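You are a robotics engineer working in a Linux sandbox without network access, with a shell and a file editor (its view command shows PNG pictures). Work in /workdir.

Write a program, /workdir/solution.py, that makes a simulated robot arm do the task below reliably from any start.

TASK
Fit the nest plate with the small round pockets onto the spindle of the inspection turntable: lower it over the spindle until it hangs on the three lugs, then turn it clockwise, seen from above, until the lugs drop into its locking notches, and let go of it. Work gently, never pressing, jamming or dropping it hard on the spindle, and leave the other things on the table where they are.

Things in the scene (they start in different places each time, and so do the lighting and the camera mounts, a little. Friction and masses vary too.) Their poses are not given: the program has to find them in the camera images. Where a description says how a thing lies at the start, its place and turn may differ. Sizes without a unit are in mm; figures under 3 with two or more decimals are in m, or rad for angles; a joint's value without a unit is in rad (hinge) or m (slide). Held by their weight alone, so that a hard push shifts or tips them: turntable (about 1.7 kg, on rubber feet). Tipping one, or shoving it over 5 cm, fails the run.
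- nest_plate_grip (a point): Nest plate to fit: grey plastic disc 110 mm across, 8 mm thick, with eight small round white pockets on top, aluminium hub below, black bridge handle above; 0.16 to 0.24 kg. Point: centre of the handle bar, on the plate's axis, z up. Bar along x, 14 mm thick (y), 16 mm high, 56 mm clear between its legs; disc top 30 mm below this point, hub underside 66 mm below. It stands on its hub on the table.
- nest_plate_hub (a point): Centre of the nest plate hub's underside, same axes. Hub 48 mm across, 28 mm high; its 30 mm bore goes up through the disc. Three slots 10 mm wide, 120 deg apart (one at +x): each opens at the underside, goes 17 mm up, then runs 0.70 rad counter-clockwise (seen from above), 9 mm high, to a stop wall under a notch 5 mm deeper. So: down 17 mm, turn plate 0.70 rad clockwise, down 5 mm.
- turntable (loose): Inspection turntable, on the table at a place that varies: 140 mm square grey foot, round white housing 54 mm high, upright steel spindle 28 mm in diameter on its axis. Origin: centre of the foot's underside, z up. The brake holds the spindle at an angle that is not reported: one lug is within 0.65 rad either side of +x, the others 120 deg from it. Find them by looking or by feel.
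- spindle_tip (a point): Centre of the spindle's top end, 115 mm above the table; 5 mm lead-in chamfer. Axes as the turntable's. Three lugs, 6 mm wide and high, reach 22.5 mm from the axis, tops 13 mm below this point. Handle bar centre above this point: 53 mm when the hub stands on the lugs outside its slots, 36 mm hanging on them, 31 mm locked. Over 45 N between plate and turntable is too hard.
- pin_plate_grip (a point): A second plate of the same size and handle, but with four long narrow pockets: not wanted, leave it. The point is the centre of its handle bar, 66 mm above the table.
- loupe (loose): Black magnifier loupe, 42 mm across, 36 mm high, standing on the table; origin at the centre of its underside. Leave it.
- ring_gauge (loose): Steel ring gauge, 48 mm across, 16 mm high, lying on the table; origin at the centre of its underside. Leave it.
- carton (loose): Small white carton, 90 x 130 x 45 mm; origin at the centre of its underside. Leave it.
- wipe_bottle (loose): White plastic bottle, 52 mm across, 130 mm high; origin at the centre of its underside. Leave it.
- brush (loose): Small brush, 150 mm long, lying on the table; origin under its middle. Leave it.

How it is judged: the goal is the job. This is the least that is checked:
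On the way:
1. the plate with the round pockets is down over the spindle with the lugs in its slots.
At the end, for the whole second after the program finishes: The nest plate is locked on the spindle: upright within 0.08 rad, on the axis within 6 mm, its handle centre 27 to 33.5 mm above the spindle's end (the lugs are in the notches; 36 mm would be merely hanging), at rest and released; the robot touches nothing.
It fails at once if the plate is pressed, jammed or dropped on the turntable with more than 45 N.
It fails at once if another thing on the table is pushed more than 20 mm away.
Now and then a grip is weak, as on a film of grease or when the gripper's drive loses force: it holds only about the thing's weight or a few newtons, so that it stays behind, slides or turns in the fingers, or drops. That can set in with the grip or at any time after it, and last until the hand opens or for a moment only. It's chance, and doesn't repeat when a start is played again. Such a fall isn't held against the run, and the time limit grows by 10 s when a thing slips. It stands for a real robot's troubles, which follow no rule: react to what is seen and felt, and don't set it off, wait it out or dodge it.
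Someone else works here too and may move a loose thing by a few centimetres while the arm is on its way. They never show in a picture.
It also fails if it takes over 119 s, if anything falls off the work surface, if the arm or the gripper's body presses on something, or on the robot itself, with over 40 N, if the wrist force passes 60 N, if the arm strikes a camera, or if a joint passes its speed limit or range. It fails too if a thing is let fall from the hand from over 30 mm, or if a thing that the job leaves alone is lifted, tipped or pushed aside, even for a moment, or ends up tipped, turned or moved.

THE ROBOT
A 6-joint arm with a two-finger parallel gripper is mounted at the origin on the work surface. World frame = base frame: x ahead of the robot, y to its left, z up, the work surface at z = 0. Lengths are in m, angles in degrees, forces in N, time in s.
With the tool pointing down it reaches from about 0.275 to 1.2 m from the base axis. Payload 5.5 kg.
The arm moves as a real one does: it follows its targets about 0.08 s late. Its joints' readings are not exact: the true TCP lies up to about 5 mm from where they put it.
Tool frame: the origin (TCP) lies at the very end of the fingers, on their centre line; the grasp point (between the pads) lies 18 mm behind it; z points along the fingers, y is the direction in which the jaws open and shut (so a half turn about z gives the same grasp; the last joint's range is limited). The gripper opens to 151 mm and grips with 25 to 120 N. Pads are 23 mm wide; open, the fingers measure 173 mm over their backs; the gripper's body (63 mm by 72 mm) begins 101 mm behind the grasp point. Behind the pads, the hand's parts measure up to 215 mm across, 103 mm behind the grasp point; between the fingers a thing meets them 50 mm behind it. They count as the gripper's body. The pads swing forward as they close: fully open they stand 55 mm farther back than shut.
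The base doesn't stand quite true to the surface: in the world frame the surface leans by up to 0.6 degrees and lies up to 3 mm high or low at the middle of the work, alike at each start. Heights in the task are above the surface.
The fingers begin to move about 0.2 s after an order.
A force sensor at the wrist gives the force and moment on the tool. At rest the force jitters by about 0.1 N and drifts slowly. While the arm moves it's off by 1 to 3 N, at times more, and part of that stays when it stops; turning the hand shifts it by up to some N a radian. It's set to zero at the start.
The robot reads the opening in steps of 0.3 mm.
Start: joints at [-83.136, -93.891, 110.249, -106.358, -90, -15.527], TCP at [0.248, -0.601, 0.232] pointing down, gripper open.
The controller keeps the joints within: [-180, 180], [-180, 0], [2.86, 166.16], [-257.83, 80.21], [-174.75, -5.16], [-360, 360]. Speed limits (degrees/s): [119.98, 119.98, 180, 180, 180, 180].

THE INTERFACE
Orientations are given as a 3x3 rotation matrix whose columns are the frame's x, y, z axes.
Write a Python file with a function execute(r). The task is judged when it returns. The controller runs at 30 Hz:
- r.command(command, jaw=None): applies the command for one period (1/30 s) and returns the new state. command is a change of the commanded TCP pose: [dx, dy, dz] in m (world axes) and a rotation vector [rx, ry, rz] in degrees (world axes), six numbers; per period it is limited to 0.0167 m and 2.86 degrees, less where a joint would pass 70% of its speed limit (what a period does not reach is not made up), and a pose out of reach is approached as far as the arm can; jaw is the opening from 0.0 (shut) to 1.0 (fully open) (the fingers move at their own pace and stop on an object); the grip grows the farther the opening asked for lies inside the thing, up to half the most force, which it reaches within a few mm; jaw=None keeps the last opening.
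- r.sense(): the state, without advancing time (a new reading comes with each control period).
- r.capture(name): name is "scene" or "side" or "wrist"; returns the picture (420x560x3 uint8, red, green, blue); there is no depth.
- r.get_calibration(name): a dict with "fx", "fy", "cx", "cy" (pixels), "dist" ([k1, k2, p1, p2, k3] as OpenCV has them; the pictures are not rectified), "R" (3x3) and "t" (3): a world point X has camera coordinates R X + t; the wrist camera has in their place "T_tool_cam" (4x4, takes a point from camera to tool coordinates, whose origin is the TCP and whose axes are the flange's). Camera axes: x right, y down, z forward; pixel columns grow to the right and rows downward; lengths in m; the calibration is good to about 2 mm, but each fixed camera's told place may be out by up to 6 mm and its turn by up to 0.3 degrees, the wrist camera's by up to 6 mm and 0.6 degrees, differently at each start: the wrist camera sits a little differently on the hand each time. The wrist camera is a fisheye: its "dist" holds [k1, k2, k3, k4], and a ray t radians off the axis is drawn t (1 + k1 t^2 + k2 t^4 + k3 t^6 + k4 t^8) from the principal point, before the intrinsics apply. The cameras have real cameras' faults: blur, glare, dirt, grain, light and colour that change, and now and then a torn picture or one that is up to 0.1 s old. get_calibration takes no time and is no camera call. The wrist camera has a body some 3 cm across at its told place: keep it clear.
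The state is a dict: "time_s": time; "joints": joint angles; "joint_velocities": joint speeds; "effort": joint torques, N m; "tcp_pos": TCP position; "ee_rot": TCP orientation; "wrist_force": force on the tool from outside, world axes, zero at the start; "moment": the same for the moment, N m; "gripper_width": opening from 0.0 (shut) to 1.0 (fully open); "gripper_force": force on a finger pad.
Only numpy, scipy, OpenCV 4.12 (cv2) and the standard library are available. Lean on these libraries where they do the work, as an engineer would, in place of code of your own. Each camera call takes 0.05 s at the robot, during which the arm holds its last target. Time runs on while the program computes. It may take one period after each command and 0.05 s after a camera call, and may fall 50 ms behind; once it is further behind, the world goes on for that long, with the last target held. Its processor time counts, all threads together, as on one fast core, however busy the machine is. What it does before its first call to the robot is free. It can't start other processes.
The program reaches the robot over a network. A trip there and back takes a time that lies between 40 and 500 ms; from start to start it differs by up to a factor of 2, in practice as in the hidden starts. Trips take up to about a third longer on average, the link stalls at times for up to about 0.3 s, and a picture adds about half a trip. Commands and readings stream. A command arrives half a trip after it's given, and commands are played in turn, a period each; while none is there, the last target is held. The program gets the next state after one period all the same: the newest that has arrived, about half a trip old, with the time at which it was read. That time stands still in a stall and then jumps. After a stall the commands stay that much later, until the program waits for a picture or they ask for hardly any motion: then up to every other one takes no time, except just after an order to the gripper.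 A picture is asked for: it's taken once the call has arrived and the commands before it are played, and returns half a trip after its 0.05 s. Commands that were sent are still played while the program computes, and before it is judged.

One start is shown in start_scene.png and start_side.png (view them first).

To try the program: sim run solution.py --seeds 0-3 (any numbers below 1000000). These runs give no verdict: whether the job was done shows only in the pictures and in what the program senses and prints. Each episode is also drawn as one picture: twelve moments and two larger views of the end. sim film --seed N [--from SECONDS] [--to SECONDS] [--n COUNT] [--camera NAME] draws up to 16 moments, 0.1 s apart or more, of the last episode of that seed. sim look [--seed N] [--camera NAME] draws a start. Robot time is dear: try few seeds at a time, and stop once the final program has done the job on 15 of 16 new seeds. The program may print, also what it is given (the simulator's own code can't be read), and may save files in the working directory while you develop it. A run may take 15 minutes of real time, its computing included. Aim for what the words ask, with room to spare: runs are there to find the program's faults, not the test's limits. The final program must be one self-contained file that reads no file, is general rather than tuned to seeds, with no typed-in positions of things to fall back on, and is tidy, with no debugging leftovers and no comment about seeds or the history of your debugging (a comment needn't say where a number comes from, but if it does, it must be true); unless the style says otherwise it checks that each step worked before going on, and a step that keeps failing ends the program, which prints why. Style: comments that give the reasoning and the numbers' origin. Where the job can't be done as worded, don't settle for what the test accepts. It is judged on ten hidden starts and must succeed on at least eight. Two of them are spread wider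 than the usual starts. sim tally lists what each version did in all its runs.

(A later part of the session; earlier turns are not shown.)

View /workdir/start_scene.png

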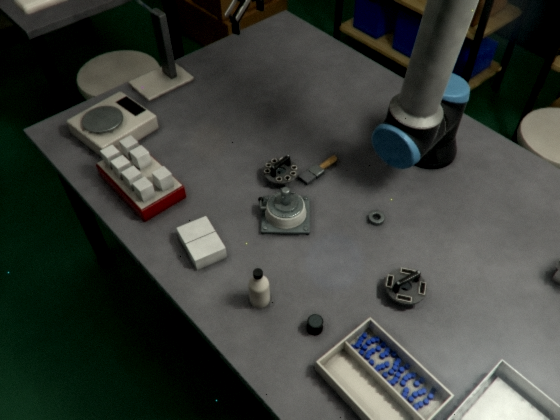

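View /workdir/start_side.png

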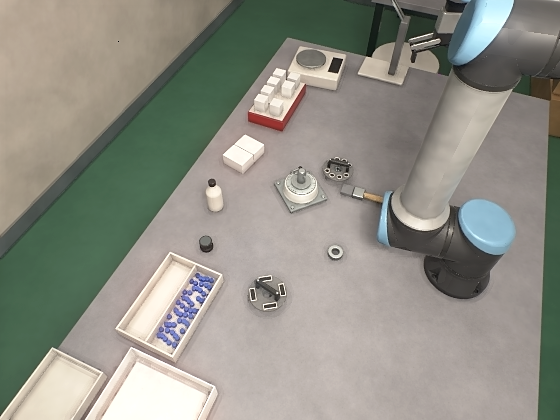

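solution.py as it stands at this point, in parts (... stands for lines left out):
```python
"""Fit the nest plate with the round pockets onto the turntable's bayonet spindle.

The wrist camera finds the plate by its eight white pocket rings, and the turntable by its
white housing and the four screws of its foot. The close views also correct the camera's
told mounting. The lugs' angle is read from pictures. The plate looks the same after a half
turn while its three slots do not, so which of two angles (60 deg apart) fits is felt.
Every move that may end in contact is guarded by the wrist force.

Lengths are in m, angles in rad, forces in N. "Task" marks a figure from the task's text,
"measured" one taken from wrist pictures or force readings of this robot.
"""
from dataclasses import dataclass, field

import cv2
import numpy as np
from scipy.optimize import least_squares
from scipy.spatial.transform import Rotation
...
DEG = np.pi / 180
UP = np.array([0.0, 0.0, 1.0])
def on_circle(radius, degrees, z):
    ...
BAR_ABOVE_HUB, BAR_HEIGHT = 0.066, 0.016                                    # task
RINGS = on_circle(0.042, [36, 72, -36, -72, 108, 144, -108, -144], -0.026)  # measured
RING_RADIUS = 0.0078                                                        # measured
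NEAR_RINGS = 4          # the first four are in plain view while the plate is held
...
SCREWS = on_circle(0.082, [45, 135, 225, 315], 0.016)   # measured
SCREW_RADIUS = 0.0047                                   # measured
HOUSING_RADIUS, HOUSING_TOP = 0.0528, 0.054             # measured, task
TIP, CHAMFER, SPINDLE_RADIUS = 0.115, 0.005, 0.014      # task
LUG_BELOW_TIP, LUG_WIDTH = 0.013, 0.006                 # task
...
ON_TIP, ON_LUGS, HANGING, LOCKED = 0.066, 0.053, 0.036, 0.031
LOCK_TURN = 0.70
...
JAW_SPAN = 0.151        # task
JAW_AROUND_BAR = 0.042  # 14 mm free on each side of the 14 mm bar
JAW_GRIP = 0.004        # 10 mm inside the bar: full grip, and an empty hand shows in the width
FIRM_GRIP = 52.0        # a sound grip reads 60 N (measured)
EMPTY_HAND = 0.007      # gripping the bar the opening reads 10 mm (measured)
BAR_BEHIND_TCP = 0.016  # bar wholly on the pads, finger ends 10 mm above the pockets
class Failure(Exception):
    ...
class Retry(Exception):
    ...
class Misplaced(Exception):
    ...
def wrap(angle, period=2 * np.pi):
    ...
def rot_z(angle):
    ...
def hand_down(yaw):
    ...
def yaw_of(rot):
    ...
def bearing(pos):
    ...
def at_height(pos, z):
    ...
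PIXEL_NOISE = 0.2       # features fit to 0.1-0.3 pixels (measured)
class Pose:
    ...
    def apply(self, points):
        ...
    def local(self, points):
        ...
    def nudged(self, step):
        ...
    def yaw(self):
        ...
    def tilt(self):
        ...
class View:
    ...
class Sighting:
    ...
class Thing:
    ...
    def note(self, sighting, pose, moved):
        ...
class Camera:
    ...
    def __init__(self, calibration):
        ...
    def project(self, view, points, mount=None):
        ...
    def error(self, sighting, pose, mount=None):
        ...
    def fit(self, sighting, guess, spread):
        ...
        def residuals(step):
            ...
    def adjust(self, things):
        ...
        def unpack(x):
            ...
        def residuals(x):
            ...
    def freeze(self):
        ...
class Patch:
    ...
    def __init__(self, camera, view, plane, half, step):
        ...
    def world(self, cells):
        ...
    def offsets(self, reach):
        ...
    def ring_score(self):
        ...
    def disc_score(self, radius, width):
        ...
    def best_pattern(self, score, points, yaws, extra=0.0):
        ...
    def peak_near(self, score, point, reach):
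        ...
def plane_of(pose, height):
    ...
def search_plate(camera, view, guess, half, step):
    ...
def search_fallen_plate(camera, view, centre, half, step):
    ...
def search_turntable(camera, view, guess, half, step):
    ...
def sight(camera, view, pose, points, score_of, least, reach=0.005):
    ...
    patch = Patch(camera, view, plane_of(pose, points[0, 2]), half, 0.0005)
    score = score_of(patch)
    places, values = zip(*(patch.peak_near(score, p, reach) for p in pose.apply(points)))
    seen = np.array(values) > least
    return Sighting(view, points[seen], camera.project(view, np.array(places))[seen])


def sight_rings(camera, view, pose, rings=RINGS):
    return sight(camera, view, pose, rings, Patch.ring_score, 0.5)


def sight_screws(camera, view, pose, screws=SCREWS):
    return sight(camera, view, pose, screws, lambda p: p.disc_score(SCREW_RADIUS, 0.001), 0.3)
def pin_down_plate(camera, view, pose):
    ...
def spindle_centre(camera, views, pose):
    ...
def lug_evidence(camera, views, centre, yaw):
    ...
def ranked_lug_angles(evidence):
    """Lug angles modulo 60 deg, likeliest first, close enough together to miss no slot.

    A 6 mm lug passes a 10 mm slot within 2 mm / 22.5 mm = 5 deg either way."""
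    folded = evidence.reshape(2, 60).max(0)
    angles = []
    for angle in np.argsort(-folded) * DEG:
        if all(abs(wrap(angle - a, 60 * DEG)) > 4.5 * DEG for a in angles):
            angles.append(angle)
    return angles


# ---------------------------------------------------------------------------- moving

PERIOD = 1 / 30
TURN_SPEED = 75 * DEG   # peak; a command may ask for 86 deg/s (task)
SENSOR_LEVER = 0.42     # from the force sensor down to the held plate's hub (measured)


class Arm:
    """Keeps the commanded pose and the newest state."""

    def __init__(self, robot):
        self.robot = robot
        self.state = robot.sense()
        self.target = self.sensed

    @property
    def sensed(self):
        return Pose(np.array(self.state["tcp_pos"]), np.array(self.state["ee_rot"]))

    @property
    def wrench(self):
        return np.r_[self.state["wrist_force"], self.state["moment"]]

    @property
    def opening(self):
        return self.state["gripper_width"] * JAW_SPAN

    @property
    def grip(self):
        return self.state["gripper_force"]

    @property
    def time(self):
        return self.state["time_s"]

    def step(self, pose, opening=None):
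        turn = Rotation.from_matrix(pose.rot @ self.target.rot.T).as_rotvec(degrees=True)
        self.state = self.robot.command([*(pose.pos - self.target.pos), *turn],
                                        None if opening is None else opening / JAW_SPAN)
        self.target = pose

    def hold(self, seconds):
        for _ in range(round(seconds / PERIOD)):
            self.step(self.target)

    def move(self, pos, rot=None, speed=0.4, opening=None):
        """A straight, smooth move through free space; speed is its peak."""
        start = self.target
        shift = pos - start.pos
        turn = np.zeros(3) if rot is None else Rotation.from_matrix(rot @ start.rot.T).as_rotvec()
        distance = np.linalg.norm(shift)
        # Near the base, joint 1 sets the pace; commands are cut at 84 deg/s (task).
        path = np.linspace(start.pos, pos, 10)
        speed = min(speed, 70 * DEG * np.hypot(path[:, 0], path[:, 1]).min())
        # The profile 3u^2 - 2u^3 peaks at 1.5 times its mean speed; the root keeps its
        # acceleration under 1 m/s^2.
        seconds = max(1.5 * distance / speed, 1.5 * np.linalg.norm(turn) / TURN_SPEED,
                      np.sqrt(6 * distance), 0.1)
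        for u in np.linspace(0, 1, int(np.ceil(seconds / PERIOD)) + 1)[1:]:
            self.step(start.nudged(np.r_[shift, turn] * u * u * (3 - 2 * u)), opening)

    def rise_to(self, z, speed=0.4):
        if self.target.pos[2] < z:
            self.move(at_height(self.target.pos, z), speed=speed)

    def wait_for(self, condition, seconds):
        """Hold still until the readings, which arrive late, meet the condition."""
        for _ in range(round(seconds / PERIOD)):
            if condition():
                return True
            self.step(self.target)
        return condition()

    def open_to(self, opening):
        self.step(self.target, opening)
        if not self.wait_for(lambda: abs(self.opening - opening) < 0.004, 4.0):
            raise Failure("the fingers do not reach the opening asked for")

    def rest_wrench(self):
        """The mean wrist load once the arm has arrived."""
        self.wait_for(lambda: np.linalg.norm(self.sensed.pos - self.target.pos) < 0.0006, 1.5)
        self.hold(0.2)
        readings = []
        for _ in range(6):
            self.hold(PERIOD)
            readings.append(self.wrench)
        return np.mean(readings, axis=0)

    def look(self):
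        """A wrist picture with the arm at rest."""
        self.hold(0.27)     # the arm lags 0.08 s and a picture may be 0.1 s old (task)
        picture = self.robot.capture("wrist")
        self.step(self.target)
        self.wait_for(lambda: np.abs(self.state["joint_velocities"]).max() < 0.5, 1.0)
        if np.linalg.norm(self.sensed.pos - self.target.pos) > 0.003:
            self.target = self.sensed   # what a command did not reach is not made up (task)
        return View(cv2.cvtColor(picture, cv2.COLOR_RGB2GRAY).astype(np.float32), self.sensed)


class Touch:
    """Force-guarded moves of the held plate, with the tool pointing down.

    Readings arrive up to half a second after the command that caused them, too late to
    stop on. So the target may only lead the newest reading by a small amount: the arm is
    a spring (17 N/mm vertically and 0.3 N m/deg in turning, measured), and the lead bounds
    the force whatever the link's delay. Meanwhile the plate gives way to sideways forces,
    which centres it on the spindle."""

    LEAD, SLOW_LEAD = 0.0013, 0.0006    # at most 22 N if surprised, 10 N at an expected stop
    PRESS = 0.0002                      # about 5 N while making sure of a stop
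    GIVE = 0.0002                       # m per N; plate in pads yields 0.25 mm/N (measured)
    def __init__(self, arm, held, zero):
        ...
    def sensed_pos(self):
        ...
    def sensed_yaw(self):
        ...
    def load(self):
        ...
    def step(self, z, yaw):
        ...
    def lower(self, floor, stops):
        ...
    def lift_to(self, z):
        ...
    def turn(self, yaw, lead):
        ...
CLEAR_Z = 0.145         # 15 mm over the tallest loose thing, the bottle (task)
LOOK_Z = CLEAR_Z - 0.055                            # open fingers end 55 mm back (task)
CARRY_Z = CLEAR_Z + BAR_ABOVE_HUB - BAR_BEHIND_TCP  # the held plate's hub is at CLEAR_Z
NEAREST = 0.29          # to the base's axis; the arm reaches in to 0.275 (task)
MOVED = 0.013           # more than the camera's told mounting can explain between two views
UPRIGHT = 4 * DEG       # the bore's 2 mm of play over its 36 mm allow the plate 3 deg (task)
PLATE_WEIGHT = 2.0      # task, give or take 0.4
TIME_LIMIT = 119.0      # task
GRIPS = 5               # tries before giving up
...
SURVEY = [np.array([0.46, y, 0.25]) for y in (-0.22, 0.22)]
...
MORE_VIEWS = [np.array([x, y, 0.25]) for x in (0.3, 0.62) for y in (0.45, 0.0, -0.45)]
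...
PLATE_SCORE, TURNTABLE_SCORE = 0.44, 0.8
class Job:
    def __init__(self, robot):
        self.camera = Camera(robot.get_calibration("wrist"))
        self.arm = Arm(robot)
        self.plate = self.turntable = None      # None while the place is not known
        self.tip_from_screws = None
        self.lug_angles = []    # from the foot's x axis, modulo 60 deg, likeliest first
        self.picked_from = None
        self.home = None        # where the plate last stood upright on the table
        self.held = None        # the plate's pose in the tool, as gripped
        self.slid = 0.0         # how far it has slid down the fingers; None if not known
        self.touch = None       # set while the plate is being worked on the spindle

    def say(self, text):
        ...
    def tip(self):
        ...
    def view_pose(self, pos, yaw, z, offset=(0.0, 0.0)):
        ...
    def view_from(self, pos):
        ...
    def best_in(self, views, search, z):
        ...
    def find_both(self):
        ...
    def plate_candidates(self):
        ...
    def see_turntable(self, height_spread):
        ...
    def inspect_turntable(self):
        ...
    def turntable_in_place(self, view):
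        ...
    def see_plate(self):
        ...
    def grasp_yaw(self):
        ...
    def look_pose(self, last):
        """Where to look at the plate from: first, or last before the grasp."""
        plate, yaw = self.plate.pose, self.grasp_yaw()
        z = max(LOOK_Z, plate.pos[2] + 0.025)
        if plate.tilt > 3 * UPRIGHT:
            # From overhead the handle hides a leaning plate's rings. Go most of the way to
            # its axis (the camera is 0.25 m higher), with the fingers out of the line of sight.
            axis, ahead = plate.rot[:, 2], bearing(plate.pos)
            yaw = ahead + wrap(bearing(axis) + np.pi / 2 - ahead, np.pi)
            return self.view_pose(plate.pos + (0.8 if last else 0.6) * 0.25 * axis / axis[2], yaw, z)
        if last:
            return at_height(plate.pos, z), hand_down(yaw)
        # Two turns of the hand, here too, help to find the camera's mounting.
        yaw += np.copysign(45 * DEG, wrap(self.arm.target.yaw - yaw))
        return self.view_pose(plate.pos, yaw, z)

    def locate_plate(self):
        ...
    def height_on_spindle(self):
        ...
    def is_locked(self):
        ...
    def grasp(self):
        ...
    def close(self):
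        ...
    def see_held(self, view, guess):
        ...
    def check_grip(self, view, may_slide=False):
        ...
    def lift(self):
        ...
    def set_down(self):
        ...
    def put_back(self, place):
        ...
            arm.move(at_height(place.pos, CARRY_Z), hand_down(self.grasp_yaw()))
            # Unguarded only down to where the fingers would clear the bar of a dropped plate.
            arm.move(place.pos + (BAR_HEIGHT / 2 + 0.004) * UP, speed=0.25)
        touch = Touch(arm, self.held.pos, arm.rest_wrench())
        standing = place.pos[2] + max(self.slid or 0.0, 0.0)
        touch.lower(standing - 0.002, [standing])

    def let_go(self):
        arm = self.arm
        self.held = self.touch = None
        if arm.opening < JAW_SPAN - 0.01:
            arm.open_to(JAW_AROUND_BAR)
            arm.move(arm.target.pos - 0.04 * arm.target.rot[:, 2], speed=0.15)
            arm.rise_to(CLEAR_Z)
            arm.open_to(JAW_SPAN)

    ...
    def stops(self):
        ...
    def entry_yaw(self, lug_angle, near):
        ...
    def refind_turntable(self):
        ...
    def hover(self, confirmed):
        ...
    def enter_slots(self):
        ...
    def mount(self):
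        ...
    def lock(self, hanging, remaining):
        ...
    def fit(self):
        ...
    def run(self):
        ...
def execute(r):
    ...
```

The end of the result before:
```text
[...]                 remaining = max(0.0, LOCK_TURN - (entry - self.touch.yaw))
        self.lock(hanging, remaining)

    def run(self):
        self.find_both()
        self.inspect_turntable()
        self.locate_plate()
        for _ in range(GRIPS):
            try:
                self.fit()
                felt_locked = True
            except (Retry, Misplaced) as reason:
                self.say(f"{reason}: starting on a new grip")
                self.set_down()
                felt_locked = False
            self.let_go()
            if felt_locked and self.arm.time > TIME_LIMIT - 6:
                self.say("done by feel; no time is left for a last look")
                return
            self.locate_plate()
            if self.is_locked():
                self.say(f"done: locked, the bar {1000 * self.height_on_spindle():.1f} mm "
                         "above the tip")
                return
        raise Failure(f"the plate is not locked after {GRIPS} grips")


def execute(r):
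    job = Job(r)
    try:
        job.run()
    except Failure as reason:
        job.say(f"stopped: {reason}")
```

```bash
cd /workdir; python3 - <<'E'
s=open('solution.py').read()
def rep(a,b):
    global s
    assert s.count(a)==1,(s.count(a),a); s=s.replace(a,b)
rep('''Readings arrive up to half a second after the command that caused them, too late to
    stop on. So the target''','''Readings may arrive over half a second after the command that caused them, too late
    to stop on. So the target''')
rep("        self.tip_from_screws = None\n","        self.tip_from_screws = None             # in world axes, so with the table's lean\n")
rep("        self.picked_from = None\n","        self.picked_from = None                 # the plate's pose at the latest grasp\n")
rep('''    def let_go(self):
''','''    def let_go(self):
        """Open just enough to leave the bar, and fully only when clear of everything."""
''')
rep('''            return self.view_pose(plate.pos + (0.8 if last else 0.6) * 0.25 * axis / axis[2], yaw, z)
''','''            aside = (0.8 if last else 0.6) * 0.25 * axis / axis[2]
            return self.view_pose(plate.pos + aside, yaw, z)
''')
rep('''def sight_rings(''','''# The least scores below are well under what a feature in plain view gets (measured).

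def sight_rings(''') if False else None
rep('''Every move that may end in contact is guarded by the wrist force.
''','''Every move that should end in contact is guarded by the wrist force. After a slip or a drop
the plate is found again and gripped anew, wherever it lies face up.
''')
open('solution.py','w').write(s)
import ast,re
names={t.id for n in ast.parse(s).body if isinstance(n,ast.Assign) for x in n.targets for t in ast.walk(x) if isinstance(t,ast.Name)}|{n.name for n in ast.walk(ast.parse(s)) if isinstance(n,ast.FunctionDef)}
print([n for n in names if len(re.findall(r'\b'+n+r'\b',s))<2], max(map(len,s.splitlines())), len(s.splitlines()))
E
sim run solution.py --seeds 100-107
```

```text
['execute'] 100 1112
seed 100: ran (54.03 s, 0.28 s of it while the program computed)
  peaks (forces smoothed over 0.04 s; joint_speed as a share of its limit): {'wrist_N': 6.24, 'joint_speed': 0.48}
  printed:
     10.8 s  spindle tip at [634.  77. 115.] mm, a lug at 50 deg
     14.7 s  plate at [ 556. -334.   62.] mm, leaning 0 deg
     18.8 s  the grip is weak, 11 N: closing anew
     37.8 s  at -10 deg the bar stops 35.8 mm above the tip
     48.5 s  turned, and dropped 5.0 mm into the notches
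     52.5 s  done: locked, the bar 30.4 mm above the tip
seed 101: ran (58.82 s, 0.19 s of it while the program computed)
  peaks (forces smoothed over 0.04 s; joint_speed as a share of its limit): {'wrist_N': 6.97, 'joint_speed': 0.51}
  printed:
     11.4 s  spindle tip at [576. -42. 114.] mm, a lug at 124 deg
     15.5 s  plate at [369. 251.  67.] mm, leaning 0 deg
     33.0 s  at 4 deg the bar stops 53.5 mm above the tip
     42.3 s  at 64 deg the bar stops 36.5 mm above the tip
     53.0 s  turned, and dropped 5.0 mm into the notches
     57.3 s  done: locked, the bar 30.4 mm above the tip
seed 102: ran (54.07 s, 0.33 s of it while the program computed)
  peaks (forces smoothed over 0.04 s; joint_speed as a share of its limit): {'wrist_N': 5.36, 'joint_speed': 0.51}; upsets: ['nest_plate was moved 26 mm at 11.7 s']
  printed:
     10.7 s  spindle tip at [546.  50. 107.] mm, a lug at 51 deg
     14.5 s  plate at [ 347. -361.   54.] mm, leaning 0 deg
     30.4 s  at -9 deg the bar stops 53.5 mm above the tip
     38.6 s  at 51 deg the bar stops 36.6 mm above the tip
     48.5 s  turned, and dropped 5.1 mm into the notches
     52.6 s  done: locked, the bar 31.0 mm above the tip
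seed 103: ran (64.99 s, 0.26 s of it while the program computed)
  peaks (forces smoothed over 0.04 s; joint_speed as a share of its limit): {'wrist_N': 6.56, 'joint_speed': 0.51}; upsets: ['nest_plate was moved 18 mm at 13.2 s']
  printed:
     11.8 s  spindle tip at [572. -41. 112.] mm, a lug at 72 deg
     16.5 s  plate at [441. 371.  66.] mm, leaning 0 deg
     35.3 s  at 12 deg the bar stops 53.6 mm above the tip
     46.2 s  at 72 deg the bar stops 36.6 mm above the tip
     59.0 s  turned, and dropped 5.0 mm into the notches
     63.4 s  done: locked, the bar 29.6 mm above the tip
seed 104: ran (60.97 s, 0.17 s of it while the program computed)
  peaks (forces smoothed over 0.04 s; joint_speed as a share of its limit): {'wrist_N': 5.93, 'joint_speed': 0.5}
  printed:
     11.4 s  spindle tip at [614. -60. 114.] mm, a lug at 72 deg
     15.2 s  plate at [ 508. -332.   62.] mm, leaning 0 deg
     33.3 s  at 12 deg the bar stops 52.5 mm above the tip
     43.3 s  at 72 deg the bar stops 35.7 mm above the tip
     55.2 s  turned, and dropped 5.1 mm into the notches
     59.4 s  done: locked, the bar 30.5 mm above the tip
seed 105: ran (53.64 s, 0.22 s of it while the program computed)
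  peaks (forces smoothed over 0.04 s; joint_speed as a share of its limit): {'wrist_N': 7.72, 'joint_speed': 0.46}; upsets: ['nest_plate was moved 29 mm at 12.4 s']
  printed:
     10.8 s  spindle tip at [578.  19. 114.] mm, a lug at 134 deg
     15.2 s  plate at [ 478. -333.   62.] mm, leaning 0 deg
     37.0 s  at 15 deg the bar stops 36.6 mm above the tip
     48.0 s  turned, and dropped 5.0 mm into the notches
     52.1 s  done: locked, the bar 30.4 mm above the tip
seed 106: ran (55.86 s, 0.23 s of it while the program computed)
  peaks (forces smoothed over 0.04 s; joint_speed as a share of its limit): {'wrist_N': 8.14, 'joint_speed': 0.49}
  printed:
     10.8 s  spindle tip at [480.   8. 114.] mm, a lug at 28 deg
     14.6 s  plate at [582. 352.  69.] mm, leaning 0 deg
     30.7 s  at 28 deg the bar stops 53.8 mm above the tip
     39.5 s  at -32 deg the bar stops 36.9 mm above the tip
     50.4 s  turned, and dropped 5.0 mm into the notches
     54.4 s  done: locked, the bar 30.7 mm above the tip
seed 107: ran (56.88 s, 0.19 s of it while the program computed)
  peaks (forces smoothed over 0.04 s; joint_speed as a share of its limit): {'wrist_N': 10.16, 'joint_speed': 0.48}
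  printed:
     11.2 s  spindle tip at [526.   6. 111.] mm, a lug at 117 deg
     15.0 s  plate at [ 491. -330.   59.] mm, leaning 0 deg
     39.5 s  at -3 deg the bar stops 35.8 mm above the tip
     51.1 s  turned, and dropped 5.0 mm into the notches
     55.3 s  done: locked, the bar 29.9 mm above the tip
seed 100 drawn, picture: /workdir/pics/film_60_100.png
seed 101 drawn, picture: /workdir/pics/film_60_101.png
seed 102 drawn, picture: /workdir/pics/film_60_102.png
seed 103 drawn, picture: /workdir/pics/film_60_103.png
seed 104 drawn, picture: /workdir/pics/film_60_104.png
seed 105 drawn, picture: /workdir/pics/film_60_105.png
seed 106 drawn, picture: /workdir/pics/film_60_106.png
seed 107 drawn, picture: /workdir/pics/film_60_107.png
8 run
```

```bash
cd /workdir; sim run solution.py --seeds 108-115 | grep -v "spindle tip"; wc -l solution.py
```

View /workdir/pics/film_60_102.png

```text
seed 108: ran (54.78 s, 0.12 s of it while the program computed)
  peaks (forces smoothed over 0.04 s; joint_speed as a share of its limit): {'wrist_N': 7.44, 'joint_speed': 0.49}; upsets: ['nest_plate was moved 27 mm at 12.2 s']
  printed:
     14.7 s  plate at [ 528. -414.   58.] mm, leaning 0 deg
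     30.8 s  at 9 deg the bar stops 53.2 mm above the tip
     39.4 s  at 69 deg the bar stops 36.3 mm above the tip
     49.3 s  turned, and dropped 5.0 mm into the notches
     53.3 s  done: locked, the bar 30.8 mm above the tip
seed 109: ran (57.59 s, 0.22 s of it while the program computed)
  peaks (forces smoothed over 0.04 s; joint_speed as a share of its limit): {'wrist_N': 6.31, 'joint_speed': 0.49}
  printed:
     15.8 s  plate at [482. 370.  67.] mm, leaning 0 deg
     32.2 s  at 22 deg the bar stops 53.4 mm above the tip
     40.8 s  at -38 deg the bar stops 36.5 mm above the tip
     52.0 s  turned, and dropped 5.0 mm into the notches
     56.1 s  done: locked, the bar 30.6 mm above the tip
seed 110: ran (51.18 s, 0.27 s of it while the program computed)
  peaks (forces smoothed over 0.04 s; joint_speed as a share of its limit): {'wrist_N': 6.26, 'joint_speed': 0.51}
  printed:
     14.9 s  plate at [386. 297.  69.] mm, leaning 0 deg
     35.6 s  at -23 deg the bar stops 36.5 mm above the tip
     45.6 s  turned, and dropped 5.0 mm into the notches
     49.7 s  done: locked, the bar 30.7 mm above the tip
seed 111: ran (51.6 s, 0.19 s of it while the program computed)
  peaks (forces smoothed over 0.04 s; joint_speed as a share of its limit): {'wrist_N': 9.29, 'joint_speed': 0.49}
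  printed:
     14.7 s  plate at [ 464. -332.   62.] mm, leaning 0 deg
     36.2 s  at 21 deg the bar stops 35.4 mm above the tip
     45.9 s  turned, and dropped 5.1 mm into the notches
     50.1 s  done: locked, the bar 30.4 mm above the tip
seed 112: ran (57.88 s, 0.17 s of it while the program computed)
  peaks (forces smoothed over 0.04 s; joint_speed as a share of its limit): {'wrist_N': 6.41, 'joint_speed': 0.5}
  printed:
     14.8 s  plate at [ 389. -232.   62.] mm, leaning 0 deg
     32.2 s  at 15 deg the bar stops 51.9 mm above the tip
     41.4 s  at -45 deg the bar stops 34.9 mm above the tip
     52.2 s  turned, and dropped 5.0 mm into the notches
     56.4 s  done: locked, the bar 30.0 mm above the tip
seed 113: ran (57.76 s, 0.22 s of it while the program computed)
  peaks (forces smoothed over 0.04 s; joint_speed as a share of its limit): {'wrist_N': 6.58, 'joint_speed': 0.53}
  printed:
     15.8 s  plate at [ 512. -332.   61.] mm, leaning 0 deg
     19.8 s  the grip is weak, 13 N: closing anew
     26.1 s  the plate has slid 6 mm down the fingers
     39.9 s  at 8 deg the bar stops 36.4 mm above the tip
     51.8 s  turned, and dropped 5.0 mm into the notches
     56.2 s  done: locked, the bar 30.3 mm above the tip
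seed 114: ran (51.49 s, 0.24 s of it while the program computed)
  peaks (forces smoothed over 0.04 s; joint_speed as a share of its limit): {'wrist_N': 6.29, 'joint_speed': 0.53}
  printed:
     14.7 s  plate at [474. 231.  62.] mm, leaning 0 deg
     36.2 s  at 17 deg the bar stops 35.8 mm above the tip
     46.0 s  turned, and dropped 5.0 mm into the notches
     50.0 s  done: locked, the bar 30.6 mm above the tip
seed 115: ran (54.03 s, 0.3 s of it while the program computed)
  peaks (forces smoothed over 0.04 s; joint_speed as a share of its limit): {'wrist_N': 6.4, 'joint_speed': 0.46}
  printed:
     14.9 s  plate at [414. 221.  58.] mm, leaning 0 deg
     37.2 s  at 11 deg the bar stops 35.9 mm above the tip
     48.2 s  turned, and dropped 5.0 mm into the notches
     52.5 s  done: locked, the bar 30.1 mm above the tip
seed 108 drawn, picture: /workdir/pics/film_68_108.png
seed 109 drawn, picture: /workdir/pics/film_68_109.png
seed 110 drawn, picture: /workdir/pics/film_68_110.png
seed 111 drawn, picture: /workdir/pics/film_68_111.png
seed 112 drawn, picture: /workdir/pics/film_68_112.png
seed 113 drawn, picture: /workdir/pics/film_68_113.png
seed 114 drawn, picture: /workdir/pics/film_68_114.png
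seed 115 drawn, picture: /workdir/pics/film_68_115.png
8 run
1112 solution.py
```

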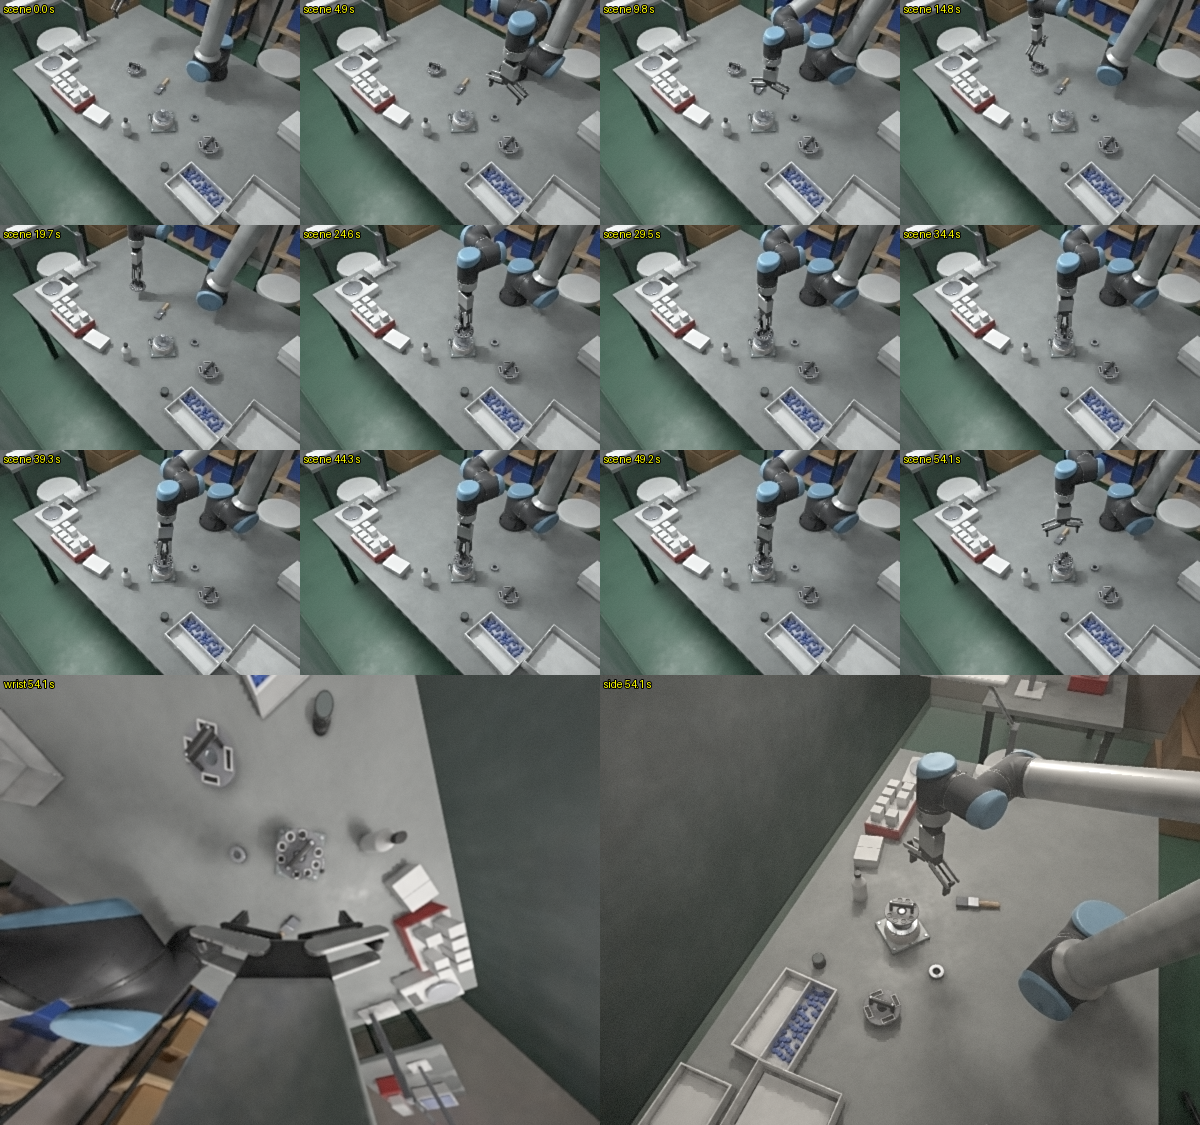

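```bash
cd /workdir; grep -oE "def \w+" solution.py | sort | uniq -d; grep -nE "print\(|seed|open\(|pickle" solution.py; sim tally | tail -50
```

```text
def __init__
def fit
def residuals
def step
635:        print(f"{self.arm.time:5.1f} s  {text}")
versions 1-17: 41 runs
version 18, dev/injF.py: 1 runs, on seeds 15; peak wrist force 8 N, highest fall 1 mm, largest shift of a thing to be left alone 0 mm
version 19, dev/lean20.py: 1 runs, on seeds 19; peak wrist force 26 N, highest fall 0 mm, largest shift of a thing to be left alone 0 mm
version 20, dev/lean110.py: 1 runs, on seeds 1; peak wrist force 4 N, highest fall 0 mm, largest shift of a thing to be left alone 0 mm
version 21, dev/lean20.py: 1 runs, on seeds 19; peak wrist force 29 N, highest fall 0 mm, largest shift of a thing to be left alone 0 mm
version 22, dev/lean110.py: 1 runs, on seeds 1; peak wrist force 7 N, highest fall 0 mm, largest shift of a thing to be left alone 0 mm
version 23, dev/lean20.py: 1 runs, on seeds 19; peak wrist force 63 N, highest fall 0 mm, largest shift of a thing to be left alone 0 mm
version 24, dev/lean110.py: 1 runs, on seeds 1; peak wrist force 10 N, highest fall 0 mm, largest shift of a thing to be left alone 0 mm
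version 25, dev/stage1.py: 1 runs, on seeds 20; peak wrist force 12 N, highest fall 0 mm, largest shift of a thing to be left alone 0 mm
version 26, dev/stage2.py: 1 runs, on seeds 21; peak wrist force 8 N, highest fall 0 mm, largest shift of a thing to be left alone 0 mm
version 27, dev/injH.py: 1 runs, on seeds 3; peak wrist force 5 N, highest fall 16 mm, largest shift of a thing to be left alone 0 mm
version 28, dev/stage1.py: 1 runs, on seeds 20; peak wrist force 8 N, highest fall 0 mm, largest shift of a thing to be left alone 0 mm
version 29, solution.py as it stands: 16 runs, on seeds 100-115; peak wrist force 10 N, highest fall 0 mm, largest shift of a thing to be left alone 0 mm
```

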